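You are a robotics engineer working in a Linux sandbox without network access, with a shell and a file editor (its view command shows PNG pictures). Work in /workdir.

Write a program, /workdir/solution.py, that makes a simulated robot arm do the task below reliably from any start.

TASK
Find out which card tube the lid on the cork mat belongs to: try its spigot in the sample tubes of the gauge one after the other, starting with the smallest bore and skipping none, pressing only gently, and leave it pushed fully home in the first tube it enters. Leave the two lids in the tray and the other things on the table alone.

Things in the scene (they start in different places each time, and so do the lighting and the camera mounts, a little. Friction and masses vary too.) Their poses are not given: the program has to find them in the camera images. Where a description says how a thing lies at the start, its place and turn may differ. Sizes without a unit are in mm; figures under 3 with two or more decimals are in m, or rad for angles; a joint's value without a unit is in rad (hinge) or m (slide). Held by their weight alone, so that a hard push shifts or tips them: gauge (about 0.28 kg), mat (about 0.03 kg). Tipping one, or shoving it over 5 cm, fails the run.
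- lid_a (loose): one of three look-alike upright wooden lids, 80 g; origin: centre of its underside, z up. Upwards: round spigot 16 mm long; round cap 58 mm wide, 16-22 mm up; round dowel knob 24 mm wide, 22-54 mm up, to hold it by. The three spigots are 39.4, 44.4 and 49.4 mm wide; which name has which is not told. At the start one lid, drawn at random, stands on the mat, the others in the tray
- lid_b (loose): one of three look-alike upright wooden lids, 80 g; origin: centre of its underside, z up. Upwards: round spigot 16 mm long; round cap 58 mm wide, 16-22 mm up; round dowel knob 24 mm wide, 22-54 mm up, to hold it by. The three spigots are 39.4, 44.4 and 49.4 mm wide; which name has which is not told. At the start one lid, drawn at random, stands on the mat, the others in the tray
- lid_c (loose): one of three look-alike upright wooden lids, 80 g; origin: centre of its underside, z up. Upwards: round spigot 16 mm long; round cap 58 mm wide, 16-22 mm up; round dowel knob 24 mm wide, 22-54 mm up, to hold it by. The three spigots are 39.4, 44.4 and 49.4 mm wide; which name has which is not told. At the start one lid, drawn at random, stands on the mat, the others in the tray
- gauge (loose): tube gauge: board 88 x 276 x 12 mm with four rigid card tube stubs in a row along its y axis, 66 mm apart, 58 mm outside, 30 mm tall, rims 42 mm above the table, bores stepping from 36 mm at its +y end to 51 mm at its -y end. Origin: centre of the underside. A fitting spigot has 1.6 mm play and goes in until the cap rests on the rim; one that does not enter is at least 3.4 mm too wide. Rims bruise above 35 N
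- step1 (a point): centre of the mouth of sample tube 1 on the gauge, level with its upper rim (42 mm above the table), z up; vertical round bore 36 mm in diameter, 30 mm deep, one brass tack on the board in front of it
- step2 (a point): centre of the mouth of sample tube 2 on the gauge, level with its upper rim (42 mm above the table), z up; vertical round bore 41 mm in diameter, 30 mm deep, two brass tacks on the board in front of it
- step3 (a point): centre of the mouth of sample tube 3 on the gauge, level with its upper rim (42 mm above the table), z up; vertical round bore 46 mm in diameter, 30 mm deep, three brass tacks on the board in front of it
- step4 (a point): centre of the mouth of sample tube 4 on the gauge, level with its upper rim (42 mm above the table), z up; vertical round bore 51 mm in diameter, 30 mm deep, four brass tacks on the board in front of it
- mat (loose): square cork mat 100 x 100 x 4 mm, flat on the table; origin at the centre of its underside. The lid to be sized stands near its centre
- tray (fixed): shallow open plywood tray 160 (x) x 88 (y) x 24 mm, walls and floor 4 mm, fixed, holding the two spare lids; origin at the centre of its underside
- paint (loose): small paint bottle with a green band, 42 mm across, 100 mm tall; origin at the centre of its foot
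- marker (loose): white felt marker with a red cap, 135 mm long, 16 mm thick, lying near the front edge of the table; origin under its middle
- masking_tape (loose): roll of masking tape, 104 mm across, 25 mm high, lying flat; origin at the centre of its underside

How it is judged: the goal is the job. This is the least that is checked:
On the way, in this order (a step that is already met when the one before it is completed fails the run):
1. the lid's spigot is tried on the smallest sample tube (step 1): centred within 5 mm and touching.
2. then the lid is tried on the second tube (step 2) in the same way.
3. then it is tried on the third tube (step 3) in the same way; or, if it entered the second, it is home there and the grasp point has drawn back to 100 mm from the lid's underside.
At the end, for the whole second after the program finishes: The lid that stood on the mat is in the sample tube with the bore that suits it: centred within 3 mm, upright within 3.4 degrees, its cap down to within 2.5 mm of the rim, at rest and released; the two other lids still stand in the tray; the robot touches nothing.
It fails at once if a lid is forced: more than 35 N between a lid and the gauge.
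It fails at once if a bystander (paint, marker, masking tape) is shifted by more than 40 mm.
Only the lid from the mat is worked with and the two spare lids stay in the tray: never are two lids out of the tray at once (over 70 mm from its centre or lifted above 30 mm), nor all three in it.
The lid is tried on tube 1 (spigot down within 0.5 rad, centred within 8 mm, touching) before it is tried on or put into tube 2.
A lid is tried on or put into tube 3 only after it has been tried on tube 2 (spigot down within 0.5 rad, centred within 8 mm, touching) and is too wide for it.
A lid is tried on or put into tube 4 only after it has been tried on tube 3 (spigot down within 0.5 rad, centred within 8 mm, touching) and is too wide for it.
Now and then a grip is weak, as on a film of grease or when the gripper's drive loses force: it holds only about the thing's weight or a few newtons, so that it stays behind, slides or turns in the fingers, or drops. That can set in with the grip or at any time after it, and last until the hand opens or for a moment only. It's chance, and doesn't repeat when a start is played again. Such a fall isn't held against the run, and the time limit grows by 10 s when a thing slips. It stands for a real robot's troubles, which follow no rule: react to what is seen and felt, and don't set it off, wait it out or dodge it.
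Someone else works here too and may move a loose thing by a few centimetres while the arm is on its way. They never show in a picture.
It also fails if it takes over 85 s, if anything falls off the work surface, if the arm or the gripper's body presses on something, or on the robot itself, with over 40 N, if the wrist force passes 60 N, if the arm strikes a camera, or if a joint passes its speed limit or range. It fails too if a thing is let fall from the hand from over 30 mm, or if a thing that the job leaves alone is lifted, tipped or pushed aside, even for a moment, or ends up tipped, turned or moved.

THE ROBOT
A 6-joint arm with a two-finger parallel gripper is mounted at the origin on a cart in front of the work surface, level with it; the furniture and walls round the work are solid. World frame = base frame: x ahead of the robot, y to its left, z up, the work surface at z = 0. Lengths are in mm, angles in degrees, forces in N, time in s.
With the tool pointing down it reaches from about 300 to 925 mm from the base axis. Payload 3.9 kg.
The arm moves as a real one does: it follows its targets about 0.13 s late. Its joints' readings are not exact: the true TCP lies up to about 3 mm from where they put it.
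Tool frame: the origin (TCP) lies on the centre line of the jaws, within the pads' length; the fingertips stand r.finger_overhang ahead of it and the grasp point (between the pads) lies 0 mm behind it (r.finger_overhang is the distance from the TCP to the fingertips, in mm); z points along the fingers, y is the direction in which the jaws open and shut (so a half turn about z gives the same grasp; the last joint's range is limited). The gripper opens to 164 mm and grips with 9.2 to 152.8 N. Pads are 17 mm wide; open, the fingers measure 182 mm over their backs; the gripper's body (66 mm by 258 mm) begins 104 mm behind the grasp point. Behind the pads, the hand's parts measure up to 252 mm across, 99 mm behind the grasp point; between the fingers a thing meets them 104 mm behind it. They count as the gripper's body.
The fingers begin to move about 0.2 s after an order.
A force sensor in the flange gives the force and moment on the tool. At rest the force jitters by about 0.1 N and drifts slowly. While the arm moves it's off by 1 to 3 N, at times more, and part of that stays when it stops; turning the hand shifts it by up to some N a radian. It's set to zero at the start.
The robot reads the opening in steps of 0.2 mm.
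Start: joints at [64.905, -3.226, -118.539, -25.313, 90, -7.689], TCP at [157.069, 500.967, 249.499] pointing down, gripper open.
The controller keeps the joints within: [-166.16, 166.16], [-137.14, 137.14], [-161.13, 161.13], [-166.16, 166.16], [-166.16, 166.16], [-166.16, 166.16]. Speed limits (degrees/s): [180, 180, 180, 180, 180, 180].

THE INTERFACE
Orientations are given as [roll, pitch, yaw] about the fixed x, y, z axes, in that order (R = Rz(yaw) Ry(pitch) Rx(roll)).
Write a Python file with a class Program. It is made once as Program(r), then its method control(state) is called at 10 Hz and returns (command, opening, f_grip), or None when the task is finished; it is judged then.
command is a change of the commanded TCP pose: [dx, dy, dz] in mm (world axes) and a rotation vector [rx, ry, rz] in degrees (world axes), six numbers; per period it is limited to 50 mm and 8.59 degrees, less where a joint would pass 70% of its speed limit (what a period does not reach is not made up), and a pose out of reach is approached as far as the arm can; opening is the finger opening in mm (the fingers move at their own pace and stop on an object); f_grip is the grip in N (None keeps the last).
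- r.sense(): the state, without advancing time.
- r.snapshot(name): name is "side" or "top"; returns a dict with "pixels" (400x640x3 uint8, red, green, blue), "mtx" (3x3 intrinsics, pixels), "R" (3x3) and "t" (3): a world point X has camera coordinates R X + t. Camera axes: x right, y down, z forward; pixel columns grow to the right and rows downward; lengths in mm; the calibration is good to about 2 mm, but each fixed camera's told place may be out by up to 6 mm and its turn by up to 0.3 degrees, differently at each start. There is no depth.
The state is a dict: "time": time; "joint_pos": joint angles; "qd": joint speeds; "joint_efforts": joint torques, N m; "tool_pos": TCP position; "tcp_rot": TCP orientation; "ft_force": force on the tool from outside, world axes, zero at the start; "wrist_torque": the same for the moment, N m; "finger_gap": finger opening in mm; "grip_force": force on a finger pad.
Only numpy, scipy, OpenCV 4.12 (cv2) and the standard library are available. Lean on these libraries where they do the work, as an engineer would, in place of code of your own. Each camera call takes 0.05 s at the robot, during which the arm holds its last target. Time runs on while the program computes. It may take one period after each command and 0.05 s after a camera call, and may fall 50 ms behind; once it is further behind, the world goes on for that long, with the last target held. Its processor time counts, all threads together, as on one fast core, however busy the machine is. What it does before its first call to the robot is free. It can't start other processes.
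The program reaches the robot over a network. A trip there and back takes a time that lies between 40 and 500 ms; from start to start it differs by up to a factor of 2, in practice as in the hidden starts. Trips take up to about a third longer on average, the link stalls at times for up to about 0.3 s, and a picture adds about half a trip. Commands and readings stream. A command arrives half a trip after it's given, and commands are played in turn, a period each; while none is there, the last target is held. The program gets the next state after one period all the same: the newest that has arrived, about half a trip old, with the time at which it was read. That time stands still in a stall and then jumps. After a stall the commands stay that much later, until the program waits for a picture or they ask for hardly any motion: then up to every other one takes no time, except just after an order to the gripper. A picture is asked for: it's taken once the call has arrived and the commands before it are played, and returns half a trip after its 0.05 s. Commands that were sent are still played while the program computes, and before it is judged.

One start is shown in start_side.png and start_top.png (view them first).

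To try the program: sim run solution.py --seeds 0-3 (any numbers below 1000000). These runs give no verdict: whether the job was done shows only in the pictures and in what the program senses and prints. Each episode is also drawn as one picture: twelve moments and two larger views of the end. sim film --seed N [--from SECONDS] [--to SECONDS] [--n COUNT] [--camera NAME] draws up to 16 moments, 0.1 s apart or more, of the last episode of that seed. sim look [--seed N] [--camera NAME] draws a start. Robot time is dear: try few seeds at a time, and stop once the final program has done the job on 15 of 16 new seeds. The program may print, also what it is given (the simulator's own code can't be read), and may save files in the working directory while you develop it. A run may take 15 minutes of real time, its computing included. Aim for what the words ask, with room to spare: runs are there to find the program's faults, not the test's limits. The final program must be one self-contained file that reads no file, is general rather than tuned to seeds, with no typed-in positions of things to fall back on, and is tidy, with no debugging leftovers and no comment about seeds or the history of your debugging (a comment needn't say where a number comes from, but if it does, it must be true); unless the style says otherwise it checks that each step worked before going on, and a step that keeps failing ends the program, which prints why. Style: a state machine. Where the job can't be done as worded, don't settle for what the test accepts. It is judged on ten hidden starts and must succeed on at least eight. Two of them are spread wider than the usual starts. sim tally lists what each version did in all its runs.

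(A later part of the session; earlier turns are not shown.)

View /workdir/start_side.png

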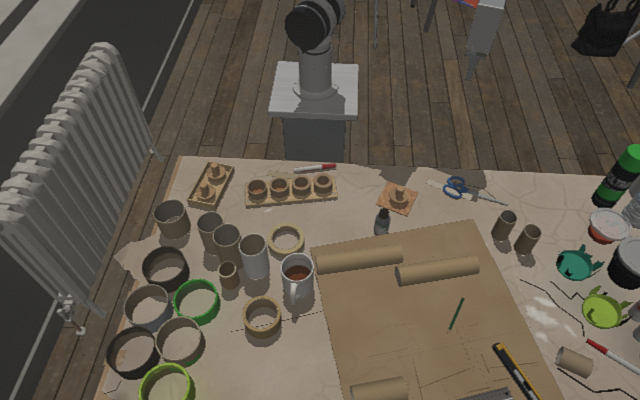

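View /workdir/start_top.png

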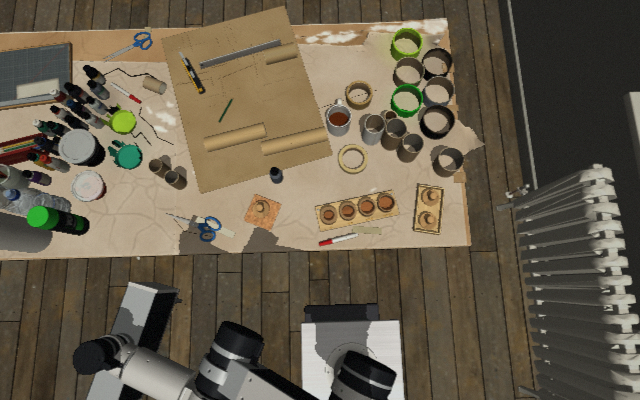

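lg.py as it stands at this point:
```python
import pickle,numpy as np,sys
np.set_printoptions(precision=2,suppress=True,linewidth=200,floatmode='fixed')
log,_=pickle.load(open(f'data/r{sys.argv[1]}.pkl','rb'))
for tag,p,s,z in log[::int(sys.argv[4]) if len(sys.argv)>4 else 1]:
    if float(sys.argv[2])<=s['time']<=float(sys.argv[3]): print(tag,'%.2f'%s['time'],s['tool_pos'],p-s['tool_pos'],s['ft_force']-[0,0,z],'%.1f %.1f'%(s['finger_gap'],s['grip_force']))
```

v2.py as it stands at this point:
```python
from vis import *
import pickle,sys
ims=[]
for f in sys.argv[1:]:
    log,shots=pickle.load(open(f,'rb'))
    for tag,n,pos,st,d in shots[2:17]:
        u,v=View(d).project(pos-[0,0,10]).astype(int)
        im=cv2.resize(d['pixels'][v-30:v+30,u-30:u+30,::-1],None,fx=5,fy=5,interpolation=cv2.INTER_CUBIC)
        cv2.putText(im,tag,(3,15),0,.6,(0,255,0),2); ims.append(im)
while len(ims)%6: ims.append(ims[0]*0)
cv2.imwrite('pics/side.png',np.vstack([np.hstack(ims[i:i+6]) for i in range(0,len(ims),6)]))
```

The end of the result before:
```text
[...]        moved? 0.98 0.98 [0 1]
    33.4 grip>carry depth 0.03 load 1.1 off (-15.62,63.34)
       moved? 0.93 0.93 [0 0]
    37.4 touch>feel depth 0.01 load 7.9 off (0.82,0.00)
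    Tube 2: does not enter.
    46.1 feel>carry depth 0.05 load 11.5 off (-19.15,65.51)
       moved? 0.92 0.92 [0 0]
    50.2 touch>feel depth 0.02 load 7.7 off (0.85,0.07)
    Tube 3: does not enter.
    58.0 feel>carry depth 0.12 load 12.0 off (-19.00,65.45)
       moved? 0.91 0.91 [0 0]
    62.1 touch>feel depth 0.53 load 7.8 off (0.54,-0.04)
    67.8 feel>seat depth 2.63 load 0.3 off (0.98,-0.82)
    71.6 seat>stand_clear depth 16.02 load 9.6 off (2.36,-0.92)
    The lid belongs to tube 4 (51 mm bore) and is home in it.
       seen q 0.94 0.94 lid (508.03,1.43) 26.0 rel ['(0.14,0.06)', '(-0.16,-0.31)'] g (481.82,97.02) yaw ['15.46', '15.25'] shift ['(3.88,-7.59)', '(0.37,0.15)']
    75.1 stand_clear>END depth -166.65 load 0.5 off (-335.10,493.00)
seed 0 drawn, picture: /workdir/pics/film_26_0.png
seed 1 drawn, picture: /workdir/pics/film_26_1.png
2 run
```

```bash
cd /workdir; python3 lg.py 0 32.5 38.6 ; echo; python3 lg.py 1 37 46.2 2; echo; python3 lg.py 1 61 72 | cut -c1-100; python3 v2.py data/r0.pkl >/dev/null 2>&1; cat > v3.py <<'E'
import pickle,sys,cv2,numpy as np
log,shots=pickle.load(open(f'data/r{sys.argv[1]}.pkl','rb'));ims=[]
for tag,n,pos,st,d in shots:
    if n!='side' or st['time']<float(sys.argv[2]): continue
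    im=cv2.resize(d['pixels'][130:240,200:460,::-1],None,fx=2.5,fy=2.5,interpolation=cv2.INTER_CUBIC)
    cv2.putText(im,'%s %.1f'%(tag,st['time']),(3,15),0,.6,(0,255,0),2); ims.append(im)
ims=ims[:15]
while len(ims)%3: ims.append(ims[0]*0)
cv2.imwrite('pics/side.png',np.vstack([np.hstack(ims[i:i+3]) for i in range(0,len(ims),3)]))
E
python3 v3.py 0 20
```

View /workdir/pics/side.png

```text
grip 32.57 [509.66 158.11  79.53] [-0.28 -0.35 -0.53] [ 6.31 -6.89  1.25] 58.6 0.0
grip 32.67 [509.63 158.09  79.46] [-0.25 -0.33 -0.46] [ 6.65 -7.08  1.05] 44.1 0.0
grip 32.78 [509.64 158.09  79.48] [-0.26 -0.34 -0.48] [ 6.28 -7.28  1.31] 26.9 0.0
grip 32.88 [509.62 158.09  79.45] [-0.24 -0.33 -0.45] [ 6.33 -7.35  1.65] 23.4 25.0
grip 32.98 [509.61 158.09  79.45] [-0.22 -0.33 -0.45] [ 6.06 -7.17  1.57] 23.4 25.0
carry 33.08 [509.63 158.08  79.47] [-0.25 -0.33  2.03] [ 6.48 -7.01  1.41] 23.7 8.6
carry 33.17 [509.63 158.09  79.46] [-0.25 -0.34  4.54] [ 6.32 -7.00  1.25] 23.7 8.4
carry 33.28 [509.65 158.10  79.47] [-2.32 -6.92  4.53] [ 6.05 -7.13  1.38] 23.7 8.4
carry 33.38 [509.24 158.01  79.58] [ -6.82 -22.52   4.42] [ 6.56 -6.79  0.04] 23.7 8.4
carry 33.48 [508.36 157.90  80.74] [-11.80 -41.13   3.26] [ 6.22 -6.71 -0.60] 23.7 8.4
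carry 33.58 [508.90 156.26  83.40] [-17.26 -55.18   0.60] [ 7.46 -5.62 -0.01] 23.7 8.4
carry 33.68 [506.49 147.41  84.30] [-16.91 -52.91  -0.30] [ 7.53 -5.20  0.45] 23.7 8.4
carry 33.77 [502.65 135.16  84.38] [-13.07 -40.65  -0.38] [ 8.03 -6.19 -0.07] 23.7 8.4
carry 33.88 [496.49 115.51  84.37] [ -6.91 -21.01  -0.37] [ 6.75 -8.24  0.08] 23.7 8.4
carry 33.98 [492.62 103.31  84.38] [-3.04 -8.80 -0.38] [ 6.18 -8.32 -0.24] 23.7 8.4
touch 34.06 [490.75  97.34  84.43] [-1.17 -2.83 -0.43] [ 6.81 -8.02  0.12] 23.7 8.4
touch 34.39 [489.82  94.86  84.41] [-0.24 -0.35 -0.41] [ 6.77 -6.60  0.25] 23.7 8.4
touch 34.54 [489.84  94.83  84.46] [-0.26 -0.32 -0.46] [ 6.90 -6.35  0.58] 23.7 8.4
touch 34.66 [489.78  94.86  84.43] [-0.20 -0.36 -0.43] [ 6.82 -6.72  0.42] 23.7 8.4
touch 34.74 [489.82  94.85  84.45] [-0.23 -0.34 -0.45] [ 6.96 -6.42  0.64] 23.7 8.4
touch 34.86 [489.81  94.86  84.46] [-0.23 -0.35 -0.81] [ 6.96 -6.46 -0.01] 23.7 8.4
touch 34.92 [489.83  94.83  84.47] [-0.25 -0.33 -1.17] [ 7.38 -6.74 -0.08] 23.7 8.4
touch 35.02 [489.81  94.84  84.43] [-0.23 -0.33 -1.48] [ 7.20 -6.60 -0.11] 23.7 8.4
touch 35.15 [489.83  94.84  84.45] [-0.25 -0.33 -1.85] [ 6.81 -6.74 -0.64] 23.7 8.4
touch 35.23 [489.95  94.87  84.54] [-0.37 -0.36 -2.01] [ 6.83 -6.50 -0.06] 23.7 8.4
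touch 35.36 [490.17  94.88  84.31] [-0.59 -0.37 -2.01] [ 6.59 -7.22  1.21] 23.7 8.4
touch 35.46 [490.09  94.86  83.78] [-0.51 -0.36 -1.83] [ 6.45 -7.14  1.06] 23.7 8.4
touch 35.53 [489.98  94.86  83.40] [-0.40 -0.35 -1.80] [ 6.59 -7.68  0.99] 23.7 8.4
touch 35.66 [489.89  94.88  83.03] [-0.30 -0.38 -1.78] [ 6.83 -7.24  0.96] 23.7 8.4
touch 35.76 [489.81  94.86  82.65] [-0.23 -0.35 -1.75] [ 6.81 -7.28  1.14] 23.7 8.4
touch 35.86 [489.80  94.85  82.29] [-0.22 -0.35 -1.74] [ 6.08 -7.44  1.12] 23.7 8.4
touch 35.96 [489.81  94.87  81.95] [-0.23 -0.36 -1.75] [ 6.39 -7.22  1.30] 23.7 8.4
touch 36.06 [489.79  94.83  81.58] [-0.21 -0.32 -1.74] [ 6.59 -7.28  1.51] 23.7 8.4
touch 36.16 [489.78  94.84  81.23] [-0.20 -0.33 -1.73] [ 6.56 -7.25  1.53] 23.7 8.4
touch 36.25 [489.77  94.85  80.89] [-0.19 -0.34 -1.75] [ 6.89 -7.25  1.58] 23.7 8.4
touch 36.35 [489.81  94.83  80.59] [-0.23 -0.32 -1.79] [ 6.38 -7.55  1.33] 23.7 8.4
touch 36.45 [489.80  94.85  80.21] [-0.22 -0.34 -1.76] [ 6.46 -7.36  1.21] 23.7 8.4
touch 36.54 [489.77  94.83  79.87] [-0.19 -0.32 -1.78] [ 6.31 -7.07  1.03] 23.7 8.4
touch 36.65 [489.78  94.84  79.48] [-0.20 -0.34 -1.74] [ 6.28 -7.20  1.05] 23.7 8.4
touch 36.76 [489.77  94.85  79.11] [-0.19 -0.34 -1.71] [ 6.48 -7.20  1.39] 23.7 8.4
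touch 36.85 [489.79  94.86  78.82] [-0.21 -0.36 -1.77] [ 6.35 -7.33  1.70] 23.7 8.4
touch 36.95 [489.81  94.82  78.45] [-0.23 -0.31 -1.76] [ 7.04 -7.00  1.63] 23.7 8.4
touch 37.06 [489.78  94.86  78.08] [-0.20 -0.36 -1.73] [ 6.93 -7.24  1.03] 23.7 8.4
touch 37.16 [489.79  94.84  77.74] [-0.21 -0.33 -1.74] [ 6.56 -7.33  1.62] 23.7 8.4
touch 37.25 [489.77  94.85  77.38] [-0.19 -0.34 -1.38] [ 6.71 -7.75  1.33] 23.7 8.4
touch 37.36 [489.75  94.86  76.99] [-0.17 -0.36 -0.99] [ 6.88 -7.76  1.37] 23.7 8.4
seat 37.46 [489.80  94.84  76.67] [-0.22 -0.34 -1.12] [ 6.92 -7.98  1.71] 23.7 8.4
seat 37.55 [489.90  94.89  76.62] [-0.32 -0.38 -1.52] [ 6.29 -7.96  3.45] 23.9 8.7
seat 37.66 [489.98  94.93  76.62] [-0.40 -0.43 -1.97] [ 6.03 -8.26  4.11] 23.9 8.5
seat 37.73 [490.08  94.88  76.58] [-0.50 -0.38 -2.31] [ 5.71 -8.15  6.03] 23.9 8.9
seat 37.85 [490.54  94.90  76.53] [-0.95 -0.40 -1.19] [ 5.73 -8.88  9.52] 23.9 9.1
seat 37.96 [491.03  94.91  76.51] [-1.45 -0.41 -1.18] [ 5.91 -9.37 12.33] 23.9 9.3
seat 38.05 [491.45  94.94  76.51] [-1.87 -0.44 -1.17] [ 5.40 -9.58 14.46] 23.9 9.4
seat 38.15 [491.52  94.94  76.53] [-1.94 -0.43 -1.19] [ 5.87 -9.00 13.41] 23.9 8.6
seat 38.26 [491.26  94.91  76.50] [-1.68 -0.41 -1.16] [ 7.22 -8.45 12.00] 23.9 8.1
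stand_clear 38.36 [491.20  94.93  76.51] [-1.62 -0.42 -0.46] [ 7.38 -8.70 12.20] 23.9 8.3
stand_clear 38.46 [491.14  94.90  76.49] [-1.56 -0.40 -0.45] [ 7.58 -8.52 12.27] 23.9 8.4
stand_clear 38.56 [491.20  94.90  76.57] [-1.62 -0.39 -0.52] [ 7.66 -8.76 11.94] 23.9 8.3

touch 37.06 [472.99 129.91  79.44] [-1.06 -0.44 -0.70] [-9.12 -0.51  9.71] 23.4 25.0
touch 37.27 [472.94 129.91  79.46] [-1.00 -0.44 -0.71] [-6.74  0.18  8.06] 23.4 25.0
feel 37.47 [472.93 129.96  79.45] [-1.21 -0.20 -0.60] [-5.90 -0.09  7.84] 23.4 25.0
feel 37.65 [472.94 129.91  79.47] [-1.46 -0.85 -0.53] [-4.65  0.02  6.47] 23.4 25.0
feel 37.86 [472.47 129.88  79.45] [-0.30 -1.17 -0.48] [-5.25  0.38  4.41] 23.4 25.0
feel 38.06 [472.04 129.48  79.43] [ 0.78 -0.33 -0.41] [-6.22  2.05  5.86] 23.4 25.0
feel 38.27 [472.09 129.36  79.44] [ 0.81  0.58 -0.30] [-7.47  2.14  8.71] 23.4 25.0
feel 38.44 [472.19 129.36  79.43] [ 0.23  1.20 -0.19] [-8.08  0.45  6.69] 23.4 25.0
feel 38.66 [472.18 129.42  79.43] [-0.54  1.31 -0.13] [-6.45 -1.22  5.42] 23.4 25.0
feel 38.87 [472.00 130.23  79.45] [-1.08  0.18 -0.13] [-5.93 -0.73  3.52] 23.4 25.0
feel 38.92 [471.96 130.43  79.46] [-1.47 -0.69 -0.11] [-6.04 -0.89  3.82] 23.4 25.0
feel 39.26 [471.10 130.84  79.52] [-0.16 -0.45 -0.42] [-6.02  0.59  0.42] 23.4 25.0
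feel 39.46 [470.54 130.79  79.56] [ 0.40 -0.40 -0.96] [-6.41  0.20 -0.10] 23.4 25.0
feel 39.66 [470.51 130.46  79.73] [ 0.43 -0.07 -1.63] [-6.38  0.31 -0.10] 23.4 25.0
feel 39.85 [470.83 130.50  79.48] [ 0.11 -0.11 -0.73] [-7.59  0.15  3.30] 23.4 25.0
feel 40.07 [471.50 130.60  79.42] [-0.56 -0.21 -0.67] [-9.26 -0.23 10.33] 23.4 25.0
feel 40.26 [471.57 130.62  79.42] [-0.63 -0.23 -0.67] [-8.78 -0.05  8.48] 23.4 25.0
feel 40.46 [471.63 130.63  79.46] [-1.01 -2.05 -0.58] [-8.86 -0.40  9.09] 23.4 25.0
feel 40.66 [471.58 130.57  79.46] [-0.42 -2.58 -0.53] [-6.57  0.70  1.57] 23.4 25.0
feel 40.86 [471.35 129.39  79.51] [-0.05  0.14 -1.08] [-6.54  0.60  1.10] 23.4 25.0
feel 41.05 [471.36 128.89  79.46] [-0.06  0.64 -1.53] [-6.44  0.73  2.47] 23.4 25.0
feel 41.26 [471.55 129.08  79.42] [-0.25  0.44 -0.70] [-9.00 -1.62 12.05] 23.4 25.0
feel 41.46 [471.86 129.20  79.45] [-0.56  0.33 -0.73] [-9.74 -1.18 13.19] 23.4 25.0
feel 41.66 [471.83 129.21  79.43] [-0.31 -1.40 -0.63] [-8.42 -0.52 10.80] 23.4 25.0
feel 41.86 [471.81 129.21  79.39] [ 0.51 -1.48 -0.41] [-8.46 -0.85 10.93] 23.4 25.0
feel 42.07 [471.81 128.97  79.40] [ 1.25 -0.96 -0.31] [-7.30  2.64  8.33] 23.4 25.0
feel 42.27 [472.06 128.67  79.43] [ 1.57 -0.10 -0.27] [-7.96  1.03  4.89] 23.4 25.0
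feel 42.46 [472.79 128.58  79.50] [ 1.13  0.73 -0.36] [-6.87  0.40  1.21] 23.4 25.0
feel 42.64 [473.64 128.63  79.50] [-0.55 -0.49 -0.86] [-6.90  0.36 -0.01] 23.4 25.0
feel 42.87 [473.96 128.94  79.49] [-0.87 -0.80 -1.36] [-7.11 -0.25 -0.40] 23.4 25.0
feel 43.07 [473.87 128.91  79.47] [-0.78 -0.77 -1.71] [-6.90 -0.39  1.25] 23.4 25.0
feel 43.27 [474.15 128.95  79.42] [-1.05 -0.81 -0.72] [-9.67 -0.07  9.42] 23.4 25.0
feel 43.47 [474.36 128.97  79.43] [-1.27 -0.83 -0.74] [-9.02 -0.16  8.93] 23.4 25.0
feel 43.67 [474.12 128.92  79.45] [-0.17  0.79 -0.73] [-5.06  0.42  5.68] 23.4 25.0
feel 43.85 [474.05 128.95  79.45] [-0.29  1.53 -0.67] [-4.51  0.31  5.74] 23.4 25.0
feel 44.05 [474.20 129.17  79.47] [-0.91  1.97 -0.61] [-7.36 -1.53  5.93] 23.4 25.0
feel 44.26 [474.18 130.12  79.50] [-1.55  1.44 -0.60] [-6.17 -1.48  5.21] 23.4 25.0
feel 44.45 [473.91 130.92  79.47] [-2.06  0.81 -0.51] [-6.17 -1.51  5.95] 23.4 25.0
feel 44.63 [473.76 131.41  79.48] [-2.70  0.20 -0.48] [-5.94 -1.36  3.46] 23.4 25.0
feel 44.86 [472.48 131.95  79.48] [-2.12 -0.72 -0.47] [-5.18 -1.02  3.32] 23.4 25.0
feel 45.05 [471.37 132.00  79.45] [-1.31 -1.04 -0.59] [-4.78 -0.42  4.08] 23.4 25.0
feel 45.25 [470.46 131.90  79.46] [-0.39 -0.94 -0.90] [-4.90 -0.14  5.13] 23.4 25.0
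feel 45.45 [470.25 131.84  79.49] [-0.19 -0.89 -1.23] [-4.53  0.33  4.67] 23.4 25.0
feel 45.66 [470.20 131.83  79.41] [-0.14 -0.87 -1.00] [-7.26  1.07  7.22] 23.4 25.0
feel 45.87 [470.49 131.79  79.41] [-0.43 -0.83 -1.01] [-9.36 -0.00 11.81] 23.4 25.0
feel 46.06 [470.50 131.75  79.39] [-0.44 -0.79 -0.99] [-9.67  0.25 11.71] 23.4 25.0
carry 46.18 [470.53 131.77  79.42] [-0.47 -0.82  4.58] [-9.56  0.07 11.58] 23.4 25.0

touch 61.04 [507.31   2.59  81.10] [-0.25 -0.35 -1.64] [-6.73  0.28  0.15] 23.4 25.0
touch 61.13 [507.32   2.61  80.81] [-0.26 -0.38 -1.70] [-6.82  0.04  0.37] 23.4 25.0
touch 61.21 [507.24   2.61  80.46] [-0.18 -0.38 -1.70] [-6.44  0.21  0.27] 23.4 25.0
touch 61.29 [507.25   2.62  80.19] [-0.19 -0.39 -1.78] [-6.84  0.06  0.45] 23.4 25.0
touch 61.43 [507.26   2.59  79.72] [-0.20 -0.36 -1.66] [-6.69 -0.16  0.23] 23.4 25.0
touch 61.54 [507.36   2.62  79.42] [-0.30 -0.39 -1.71] [-7.13 -0.23  1.36] 23.4 25.0
touch 61.63 [507.49   2.64  79.28] [-0.43 -0.41 -0.76] [-6.94 -0.09  3.06] 23.4 25.0
touch 61.73 [507.68   2.56  79.12] [-0.62 -0.33 -0.59] [-7.00  0.00  5.11] 23.4 25.0
touch 61.83 [507.88   2.56  78.98] [-0.82 -0.32 -0.45] [-6.75  0.12  7.08] 23.4 25.0
touch 61.93 [507.85   2.55  78.94] [-0.79 -0.32 -0.42] [-6.99  0.10  6.95] 23.4 25.0
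touch 62.04 [507.79   2.55  78.92] [-0.73 -0.32 -0.39] [-6.31 -0.42  7.49] 23.4 25.0
feel 62.13 [507.81   2.57  78.96] [-0.75 -0.34 -0.38] [-6.26 -0.12  7.80] 23.4 25.0
feel 62.24 [507.81   2.56  78.98] [-0.97 -0.05 -0.34] [-6.18  0.02  7.86] 23.4 25.0
feel 62.34 [507.78   2.54  78.94] [-1.22 -0.33 -0.25] [-6.23 -0.17  7.74] 23.4 25.0
feel 62.44 [507.74   2.56  78.97] [-1.13 -0.74 -0.24] [-5.91 -0.45  7.25] 23.4 25.0
feel 62.50 [507.78   2.57  79.03] [-0.88 -1.03 -0.26] [-6.29 -0.51  6.62] 23.4 25.0
feel 62.63 [507.58   2.58  79.12] [-0.29 -1.11 -0.33] [-5.43  0.25  5.64] 23.4 25.0
feel 62.73 [507.36   2.51  79.21] [ 0.32 -0.90 -0.39] [-4.71  0.36  4.95] 23.4 25.0
feel 62.84 [507.23   2.29  79.21] [ 0.72 -0.38 -0.36] [-4.61  0.72  5.82] 23.4 25.0
feel 62.94 [507.14   2.22  79.15] [ 0.93  0.07 -0.25] [-4.12  0.76  7.41] 23.4 25.0
feel 63.02 [507.16   2.20  79.15] [ 0.87  0.49 -0.21] [-4.61  0.90  6.60] 23.4 25.0
feel 63.14 [507.20   2.21  79.14] [ 0.64  0.83 -0.17] [-5.42  1.27  5.33] 23.4 25.0
feel 63.24 [507.32   2.21  79.15] [ 0.22  1.11 -0.17] [-6.02  0.16  4.30] 23.4 25.0
feel 63.33 [507.40   2.40  79.10] [-0.24  1.07 -0.11] [-6.73 -1.24  3.80] 23.4 25.0
feel 63.43 [507.60   2.74  79.21] [-0.83  0.75 -0.22] [-6.54 -0.85  3.44] 23.4 25.0
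feel 63.53 [507.61   3.18  79.22] [-1.23  0.20 -0.22] [-5.93 -1.81  4.37] 23.4 25.0
feel 63.64 [507.67   3.35  79.29] [-1.63 -0.18 -0.26] [-5.86 -2.61  5.36] 23.4 25.0
feel 63.73 [507.61   3.49  79.34] [-1.83 -0.63 -0.30] [-6.07 -1.53  4.15] 23.4 25.0
feel 63.83 [507.29   3.64  79.44] [-1.68 -1.14 -0.39] [-5.13 -0.15  3.40] 23.4 25.0
feel 63.93 [506.72   3.81  79.44] [-1.17 -1.71 -0.39] [-5.28  0.22  2.73] 23.4 25.0
feel 64.03 [506.32   3.87  79.46] [-0.72 -2.17 -0.41] [-5.11 -0.00  2.74] 23.4 25.0
feel 64.13 [506.00   3.80  79.47] [-0.25 -2.47 -0.43] [-5.19  0.41  2.77] 23.4 25.0
feel 64.22 [505.76   3.49  79.39] [ 0.22 -2.48 -0.35] [-5.83  0.24  2.72] 23.4 25.0
feel 64.32 [505.69   2.90  79.39] [ 0.60 -2.15 -0.36] [-6.51  0.38  2.91] 23.4 25.0
feel 64.42 [505.70   2.39  79.39] [ 0.95 -1.82 -0.35] [-6.29  0.57  2.99] 23.4 25.0
feel 64.53 [505.70   1.89  79.40] [ 1.33 -1.40 -0.36] [-6.24  0.44  3.30] 23.4 25.0
feel 64.63 [505.69   1.56  79.40] [ 1.75 -1.07 -0.36] [-6.32  0.95  2.78] 23.4 25.0
feel 64.72 [506.07   1.29  79.50] [-0.20 -0.38 -0.71] [-6.38  0.21  0.99] 23.4 25.0
feel 64.83 [506.73   1.02  79.56] [-0.86 -0.11 -1.02] [-6.33  0.74  0.71] 23.4 25.0
feel 64.92 [507.18   0.92  79.56] [-1.31 -0.01 -1.27] [-6.25  0.14  0.28] 23.4 25.0
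feel 65.04 [507.14   0.90  79.47] [-1.27  0.01 -1.43] [-6.13  0.39  1.35] 23.4 25.0
feel 65.13 [507.02   0.89  79.44] [-1.15  0.02 -1.65] [-5.76  0.19  2.16] 23.4 25.0
feel 65.24 [506.87   0.91  79.41] [-1.00 -0.00 -0.76] [-5.33  0.41  3.17] 23.4 25.0
feel 65.31 [506.84   0.92  79.42] [-0.98 -0.01 -0.77] [-5.31  0.67  4.00] 23.4 25.0
feel 65.42 [506.96   0.92  79.32] [-1.10 -0.01 -0.66] [-4.97  1.21  6.55] 23.4 25.0
feel 65.53 [506.94   0.93  79.30] [-1.07 -0.02 -0.65] [-4.84  1.03  6.51] 23.4 25.0
feel 65.62 [506.84   0.94  79.30] [-0.98 -0.03 -0.64] [-4.25  1.05  7.06] 23.4 25.0
feel 65.73 [506.76   0.99  79.29] [ 1.07 -0.40 -0.59] [-4.59  0.83  7.04] 23.4 25.0
feel 65.83 [506.73   0.96  79.27] [ 1.46 -0.20 -0.53] [-4.50  0.45  6.73] 23.4 25.0
feel 65.94 [506.73   0.94  79.29] [ 1.77  0.07 -0.50] [-4.14  0.52  7.76] 23.4 25.0
feel 66.04 [506.97   0.95  79.18] [ 1.78  0.37 -0.35] [-6.95  1.23  6.61] 23.4 25.0
feel 66.14 [507.46   0.81  79.08] [ 1.47  0.87 -0.20] [-7.63  0.81  6.94] 23.4 25.0
feel 66.23 [507.84   0.80  79.09] [ 1.20  1.26 -0.18] [-7.80  0.01  6.33] 23.4 25.0
feel 66.33 [508.08   0.93  79.10] [ 0.98  1.54 -0.15] [-7.29 -0.27  5.66] 23.4 25.0
feel 66.44 [508.34   1.26  79.05] [ 0.67  1.60 -0.10] [-7.10 -0.52  3.25] 23.4 25.0
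feel 66.53 [508.23   1.81  78.75] [-0.20 -0.38 -0.06] [-6.58  0.01  0.08] 23.4 25.0
feel 66.62 [508.58   2.34  78.92] [-0.54 -0.90 -0.47] [-6.59  0.36  0.07] 23.4 25.0
feel 66.74 [508.82   2.87  79.06] [-0.79 -1.44 -0.87] [-6.55  0.59  0.09] 23.4 25.0
feel 66.83 [508.87   2.82  79.10] [-0.84 -1.39 -1.16] [-6.52  0.43 -0.06] 23.4 25.0
feel 66.94 [508.74   2.44  79.03] [-0.71 -1.00 -1.34] [-6.63  0.03 -0.17] 23.4 25.0
feel 67.04 [508.62   2.22  79.02] [-0.59 -0.79 -1.57] [-6.66 -0.02  0.01] 23.4 25.0
feel 67.12 [508.56   2.12  78.93] [-0.53 -0.69 -1.73] [-6.83  0.12  0.19] 23.4 25.0
feel 67.23 [508.43   1.96  78.60] [-0.40 -0.53 -1.65] [-6.32  0.15  0.39] 23.4 25.0
feel 67.33 [508.38   1.90  78.24] [-0.34 -0.47 -1.54] [-6.75 -0.28  0.10] 23.4 25.0
feel 67.43 [508.34   1.86  77.95] [-0.31 -0.43 -1.50] [-6.59 -0.16  0.06] 23.4 25.0
feel 67.53 [508.30   1.79  77.66] [-0.27 -0.36 -1.46] [-6.83  0.07  0.08] 23.4 25.0
feel 67.63 [508.26   1.82  77.36] [-0.23 -0.38 -1.36] [-6.74 -0.02  0.00] 23.4 25.0
feel 67.73 [508.25   1.83  77.09] [-0.21 -0.39 -1.09] [-6.80  0.11  0.33] 23.4 25.0
seat 67.83 [508.24   1.79  76.85] [-0.21 -0.36 -1.30] [-6.66  0.20  0.31] 23.4 25.0
seat 67.93 [508.24   1.81  76.61] [-0.21 -0.37 -1.51] [-6.26 -0.17  0.34] 23.4 25.0
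seat 68.04 [508.21   1.83  76.45] [-0.18 -0.40 -1.80] [-6.20 -0.06 -0.03] 23.4 25.0
seat 68.14 [508.27   1.83  76.24] [-0.24 -0.39 -2.04] [-6.25  0.28  0.35] 23.4 25.0
seat 68.23 [508.22   1.78  75.84] [-0.19 -0.35 -2.09] [-6.26  0.34  0.62] 23.4 25.0
seat 68.33 [508.25   1.80  75.40] [-0.22 -0.36 -2.10] [-6.53  0.61  0.32] 23.4 25.0
seat 68.43 [508.20   1.83  74.94] [-0.17 -0.40 -2.09] [-6.24  0.20  0.31] 23.4 25.0
seat 68.54 [508.23   1.83  74.46] [-0.20 -0.39 -2.06] [-6.24  0.10  0.34] 23.4 25.0
seat 68.63 [508.24   1.81  74.04] [-0.21 -0.38 -2.09] [-6.33 -0.23  0.41] 23.4 25.0
seat 68.73 [508.23   1.83  73.60] [-0.20 -0.40 -2.10] [-6.84 -0.06 -0.10] 23.4 25.0
seat 68.83 [508.25   1.83  73.15] [-0.22 -0.40 -2.10] [-6.64 -0.08  0.36] 23.4 25.0
seat 68.92 [508.22   1.83  72.71] [-0.19 -0.39 -2.11] [-6.50 -0.14  0.53] 23.4 25.0
seat 69.04 [508.24   1.80  72.22] [-0.21 -0.37 -2.07] [-6.46 -0.16  0.57] 23.4 25.0
seat 69.13 [508.24   1.82  71.79] [-0.21 -0.39 -2.09] [-6.47 -0.40  0.64] 23.4 25.0
seat 69.24 [508.26   1.80  71.34] [-0.22 -0.36 -2.09] [-6.57 -0.02  0.78] 23.4 25.0
seat 69.34 [508.29   1.81  70.91] [-0.26 -0.38 -2.11] [-6.50 -0.40  1.00] 23.4 25.0
seat 69.44 [508.23   1.78  70.41] [-0.20 -0.34 -2.06] [-6.58 -0.20  0.84] 23.4 25.0
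seat 69.52 [508.21   1.83  70.05] [-0.18 -0.40 -2.15] [-6.73 -0.03  0.65] 23.4 25.0
seat 69.63 [508.23   1.81  69.57] [-0.20 -0.38 -2.12] [-6.67 -0.22  0.84] 23.4 25.0
seat 69.73 [508.27   1.83  69.13] [-0.24 -0.39 -2.13] [-6.66 -0.21  0.70] 23.4 25.0
seat 69.83 [508.24   1.81  68.67] [-0.21 -0.38 -2.12] [-6.75 -0.12  0.00] 23.4 25.0
seat 69.94 [508.24   1.79  68.17] [-0.21 -0.36 -2.07] [-6.69  0.04  0.56] 23.4 25.0
seat 70.03 [508.24   1.81  67.77] [-0.20 -0.38 -2.12] [-6.74  0.05  0.36] 23.4 25.0
seat 70.13 [508.25   1.82  67.33] [-0.22 -0.38 -2.13] [-6.06 -0.21  0.53] 23.4 25.0
seat 70.22 [508.26   1.78  66.90] [-0.23 -0.35 -2.15] [-6.52 -0.13  0.68] 23.4 25.0
seat 70.33 [508.24   1.86  66.39] [-0.21 -0.43 -2.09] [-6.55 -0.19  0.39] 23.4 25.0
seat 70.42 [508.26   1.81  66.00] [-0.23 -0.38 -2.15] [-6.38 -0.04  0.22] 23.4 25.0
seat 70.53 [508.23   1.77  65.50] [-0.20 -0.34 -2.10] [-6.43 -0.01  0.42] 23.4 25.0
seat 70.62 [508.26   1.80  65.12] [-0.23 -0.37 -2.17] [-6.31 -0.02  0.23] 23.4 25.0
seat 70.73 [508.24   1.81  64.60] [-0.21 -0.37 -2.10] [-6.52 -0.00  0.19] 23.4 25.0
seat 70.83 [508.22   1.82  64.14] [-0.19 -0.39 -2.09] [-6.15  0.28  0.06] 23.4 25.0
seat 70.93 [508.22   1.80  63.69] [-0.19 -0.37 -2.09] [-6.37  0.23  0.12] 23.4 25.0
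seat 71.02 [508.42   1.78  63.51] [-0.39 -0.35 -2.33] [-6.99  0.14  3.68] 23.4 25.0
seat 71.13 [508.93   1.74  63.46] [-0.90 -0.31 -1.21] [-9.01  0.26  9.87] 23.4 25.0
seat 71.24 [509.39   1.69  63.43] [-1.36 -0.26 -1.19] [-10.31   0.90  13.94] 23.4 25.0
seat 71.33 [509.70   1.67  63.39] [-1.67 -0.24 -1.14] [-13.63   1.22  19.46] 23.4 25.0
seat 71.43 [509.70   1.69  63.40] [-1.67 -0.26 -1.16] [-11.12   0.81  15.71] 23.4 25.0
seat 71.53 [509.61   1.67  63.44] [-1.57 -0.24 -1.20] [-4.50  0.29 10.02] 23.4 25.0
stand_clear 71.63 [509.62   1.70  63.46] [-1.59 -0.26 -0.48] [-3.50 -0.06  9.62] 23.4 25.0
stand_clear 71.73 [509.60   1.70  63.46] [-1.57 -0.27 -0.49] [-3.57 -0.39  9.55] 23.4 25.0
stand_clear 71.83 [509.59   1.71  63.48] [-1.56 -0.27 -0.50] [-3.81 -0.36  9.33] 23.4 25.0
stand_clear 71.92 [509.23   1.71  63.50] [-1.20 -0.28 -0.52] [-4.39 -0.47  7.73] 23.4 25.0
```

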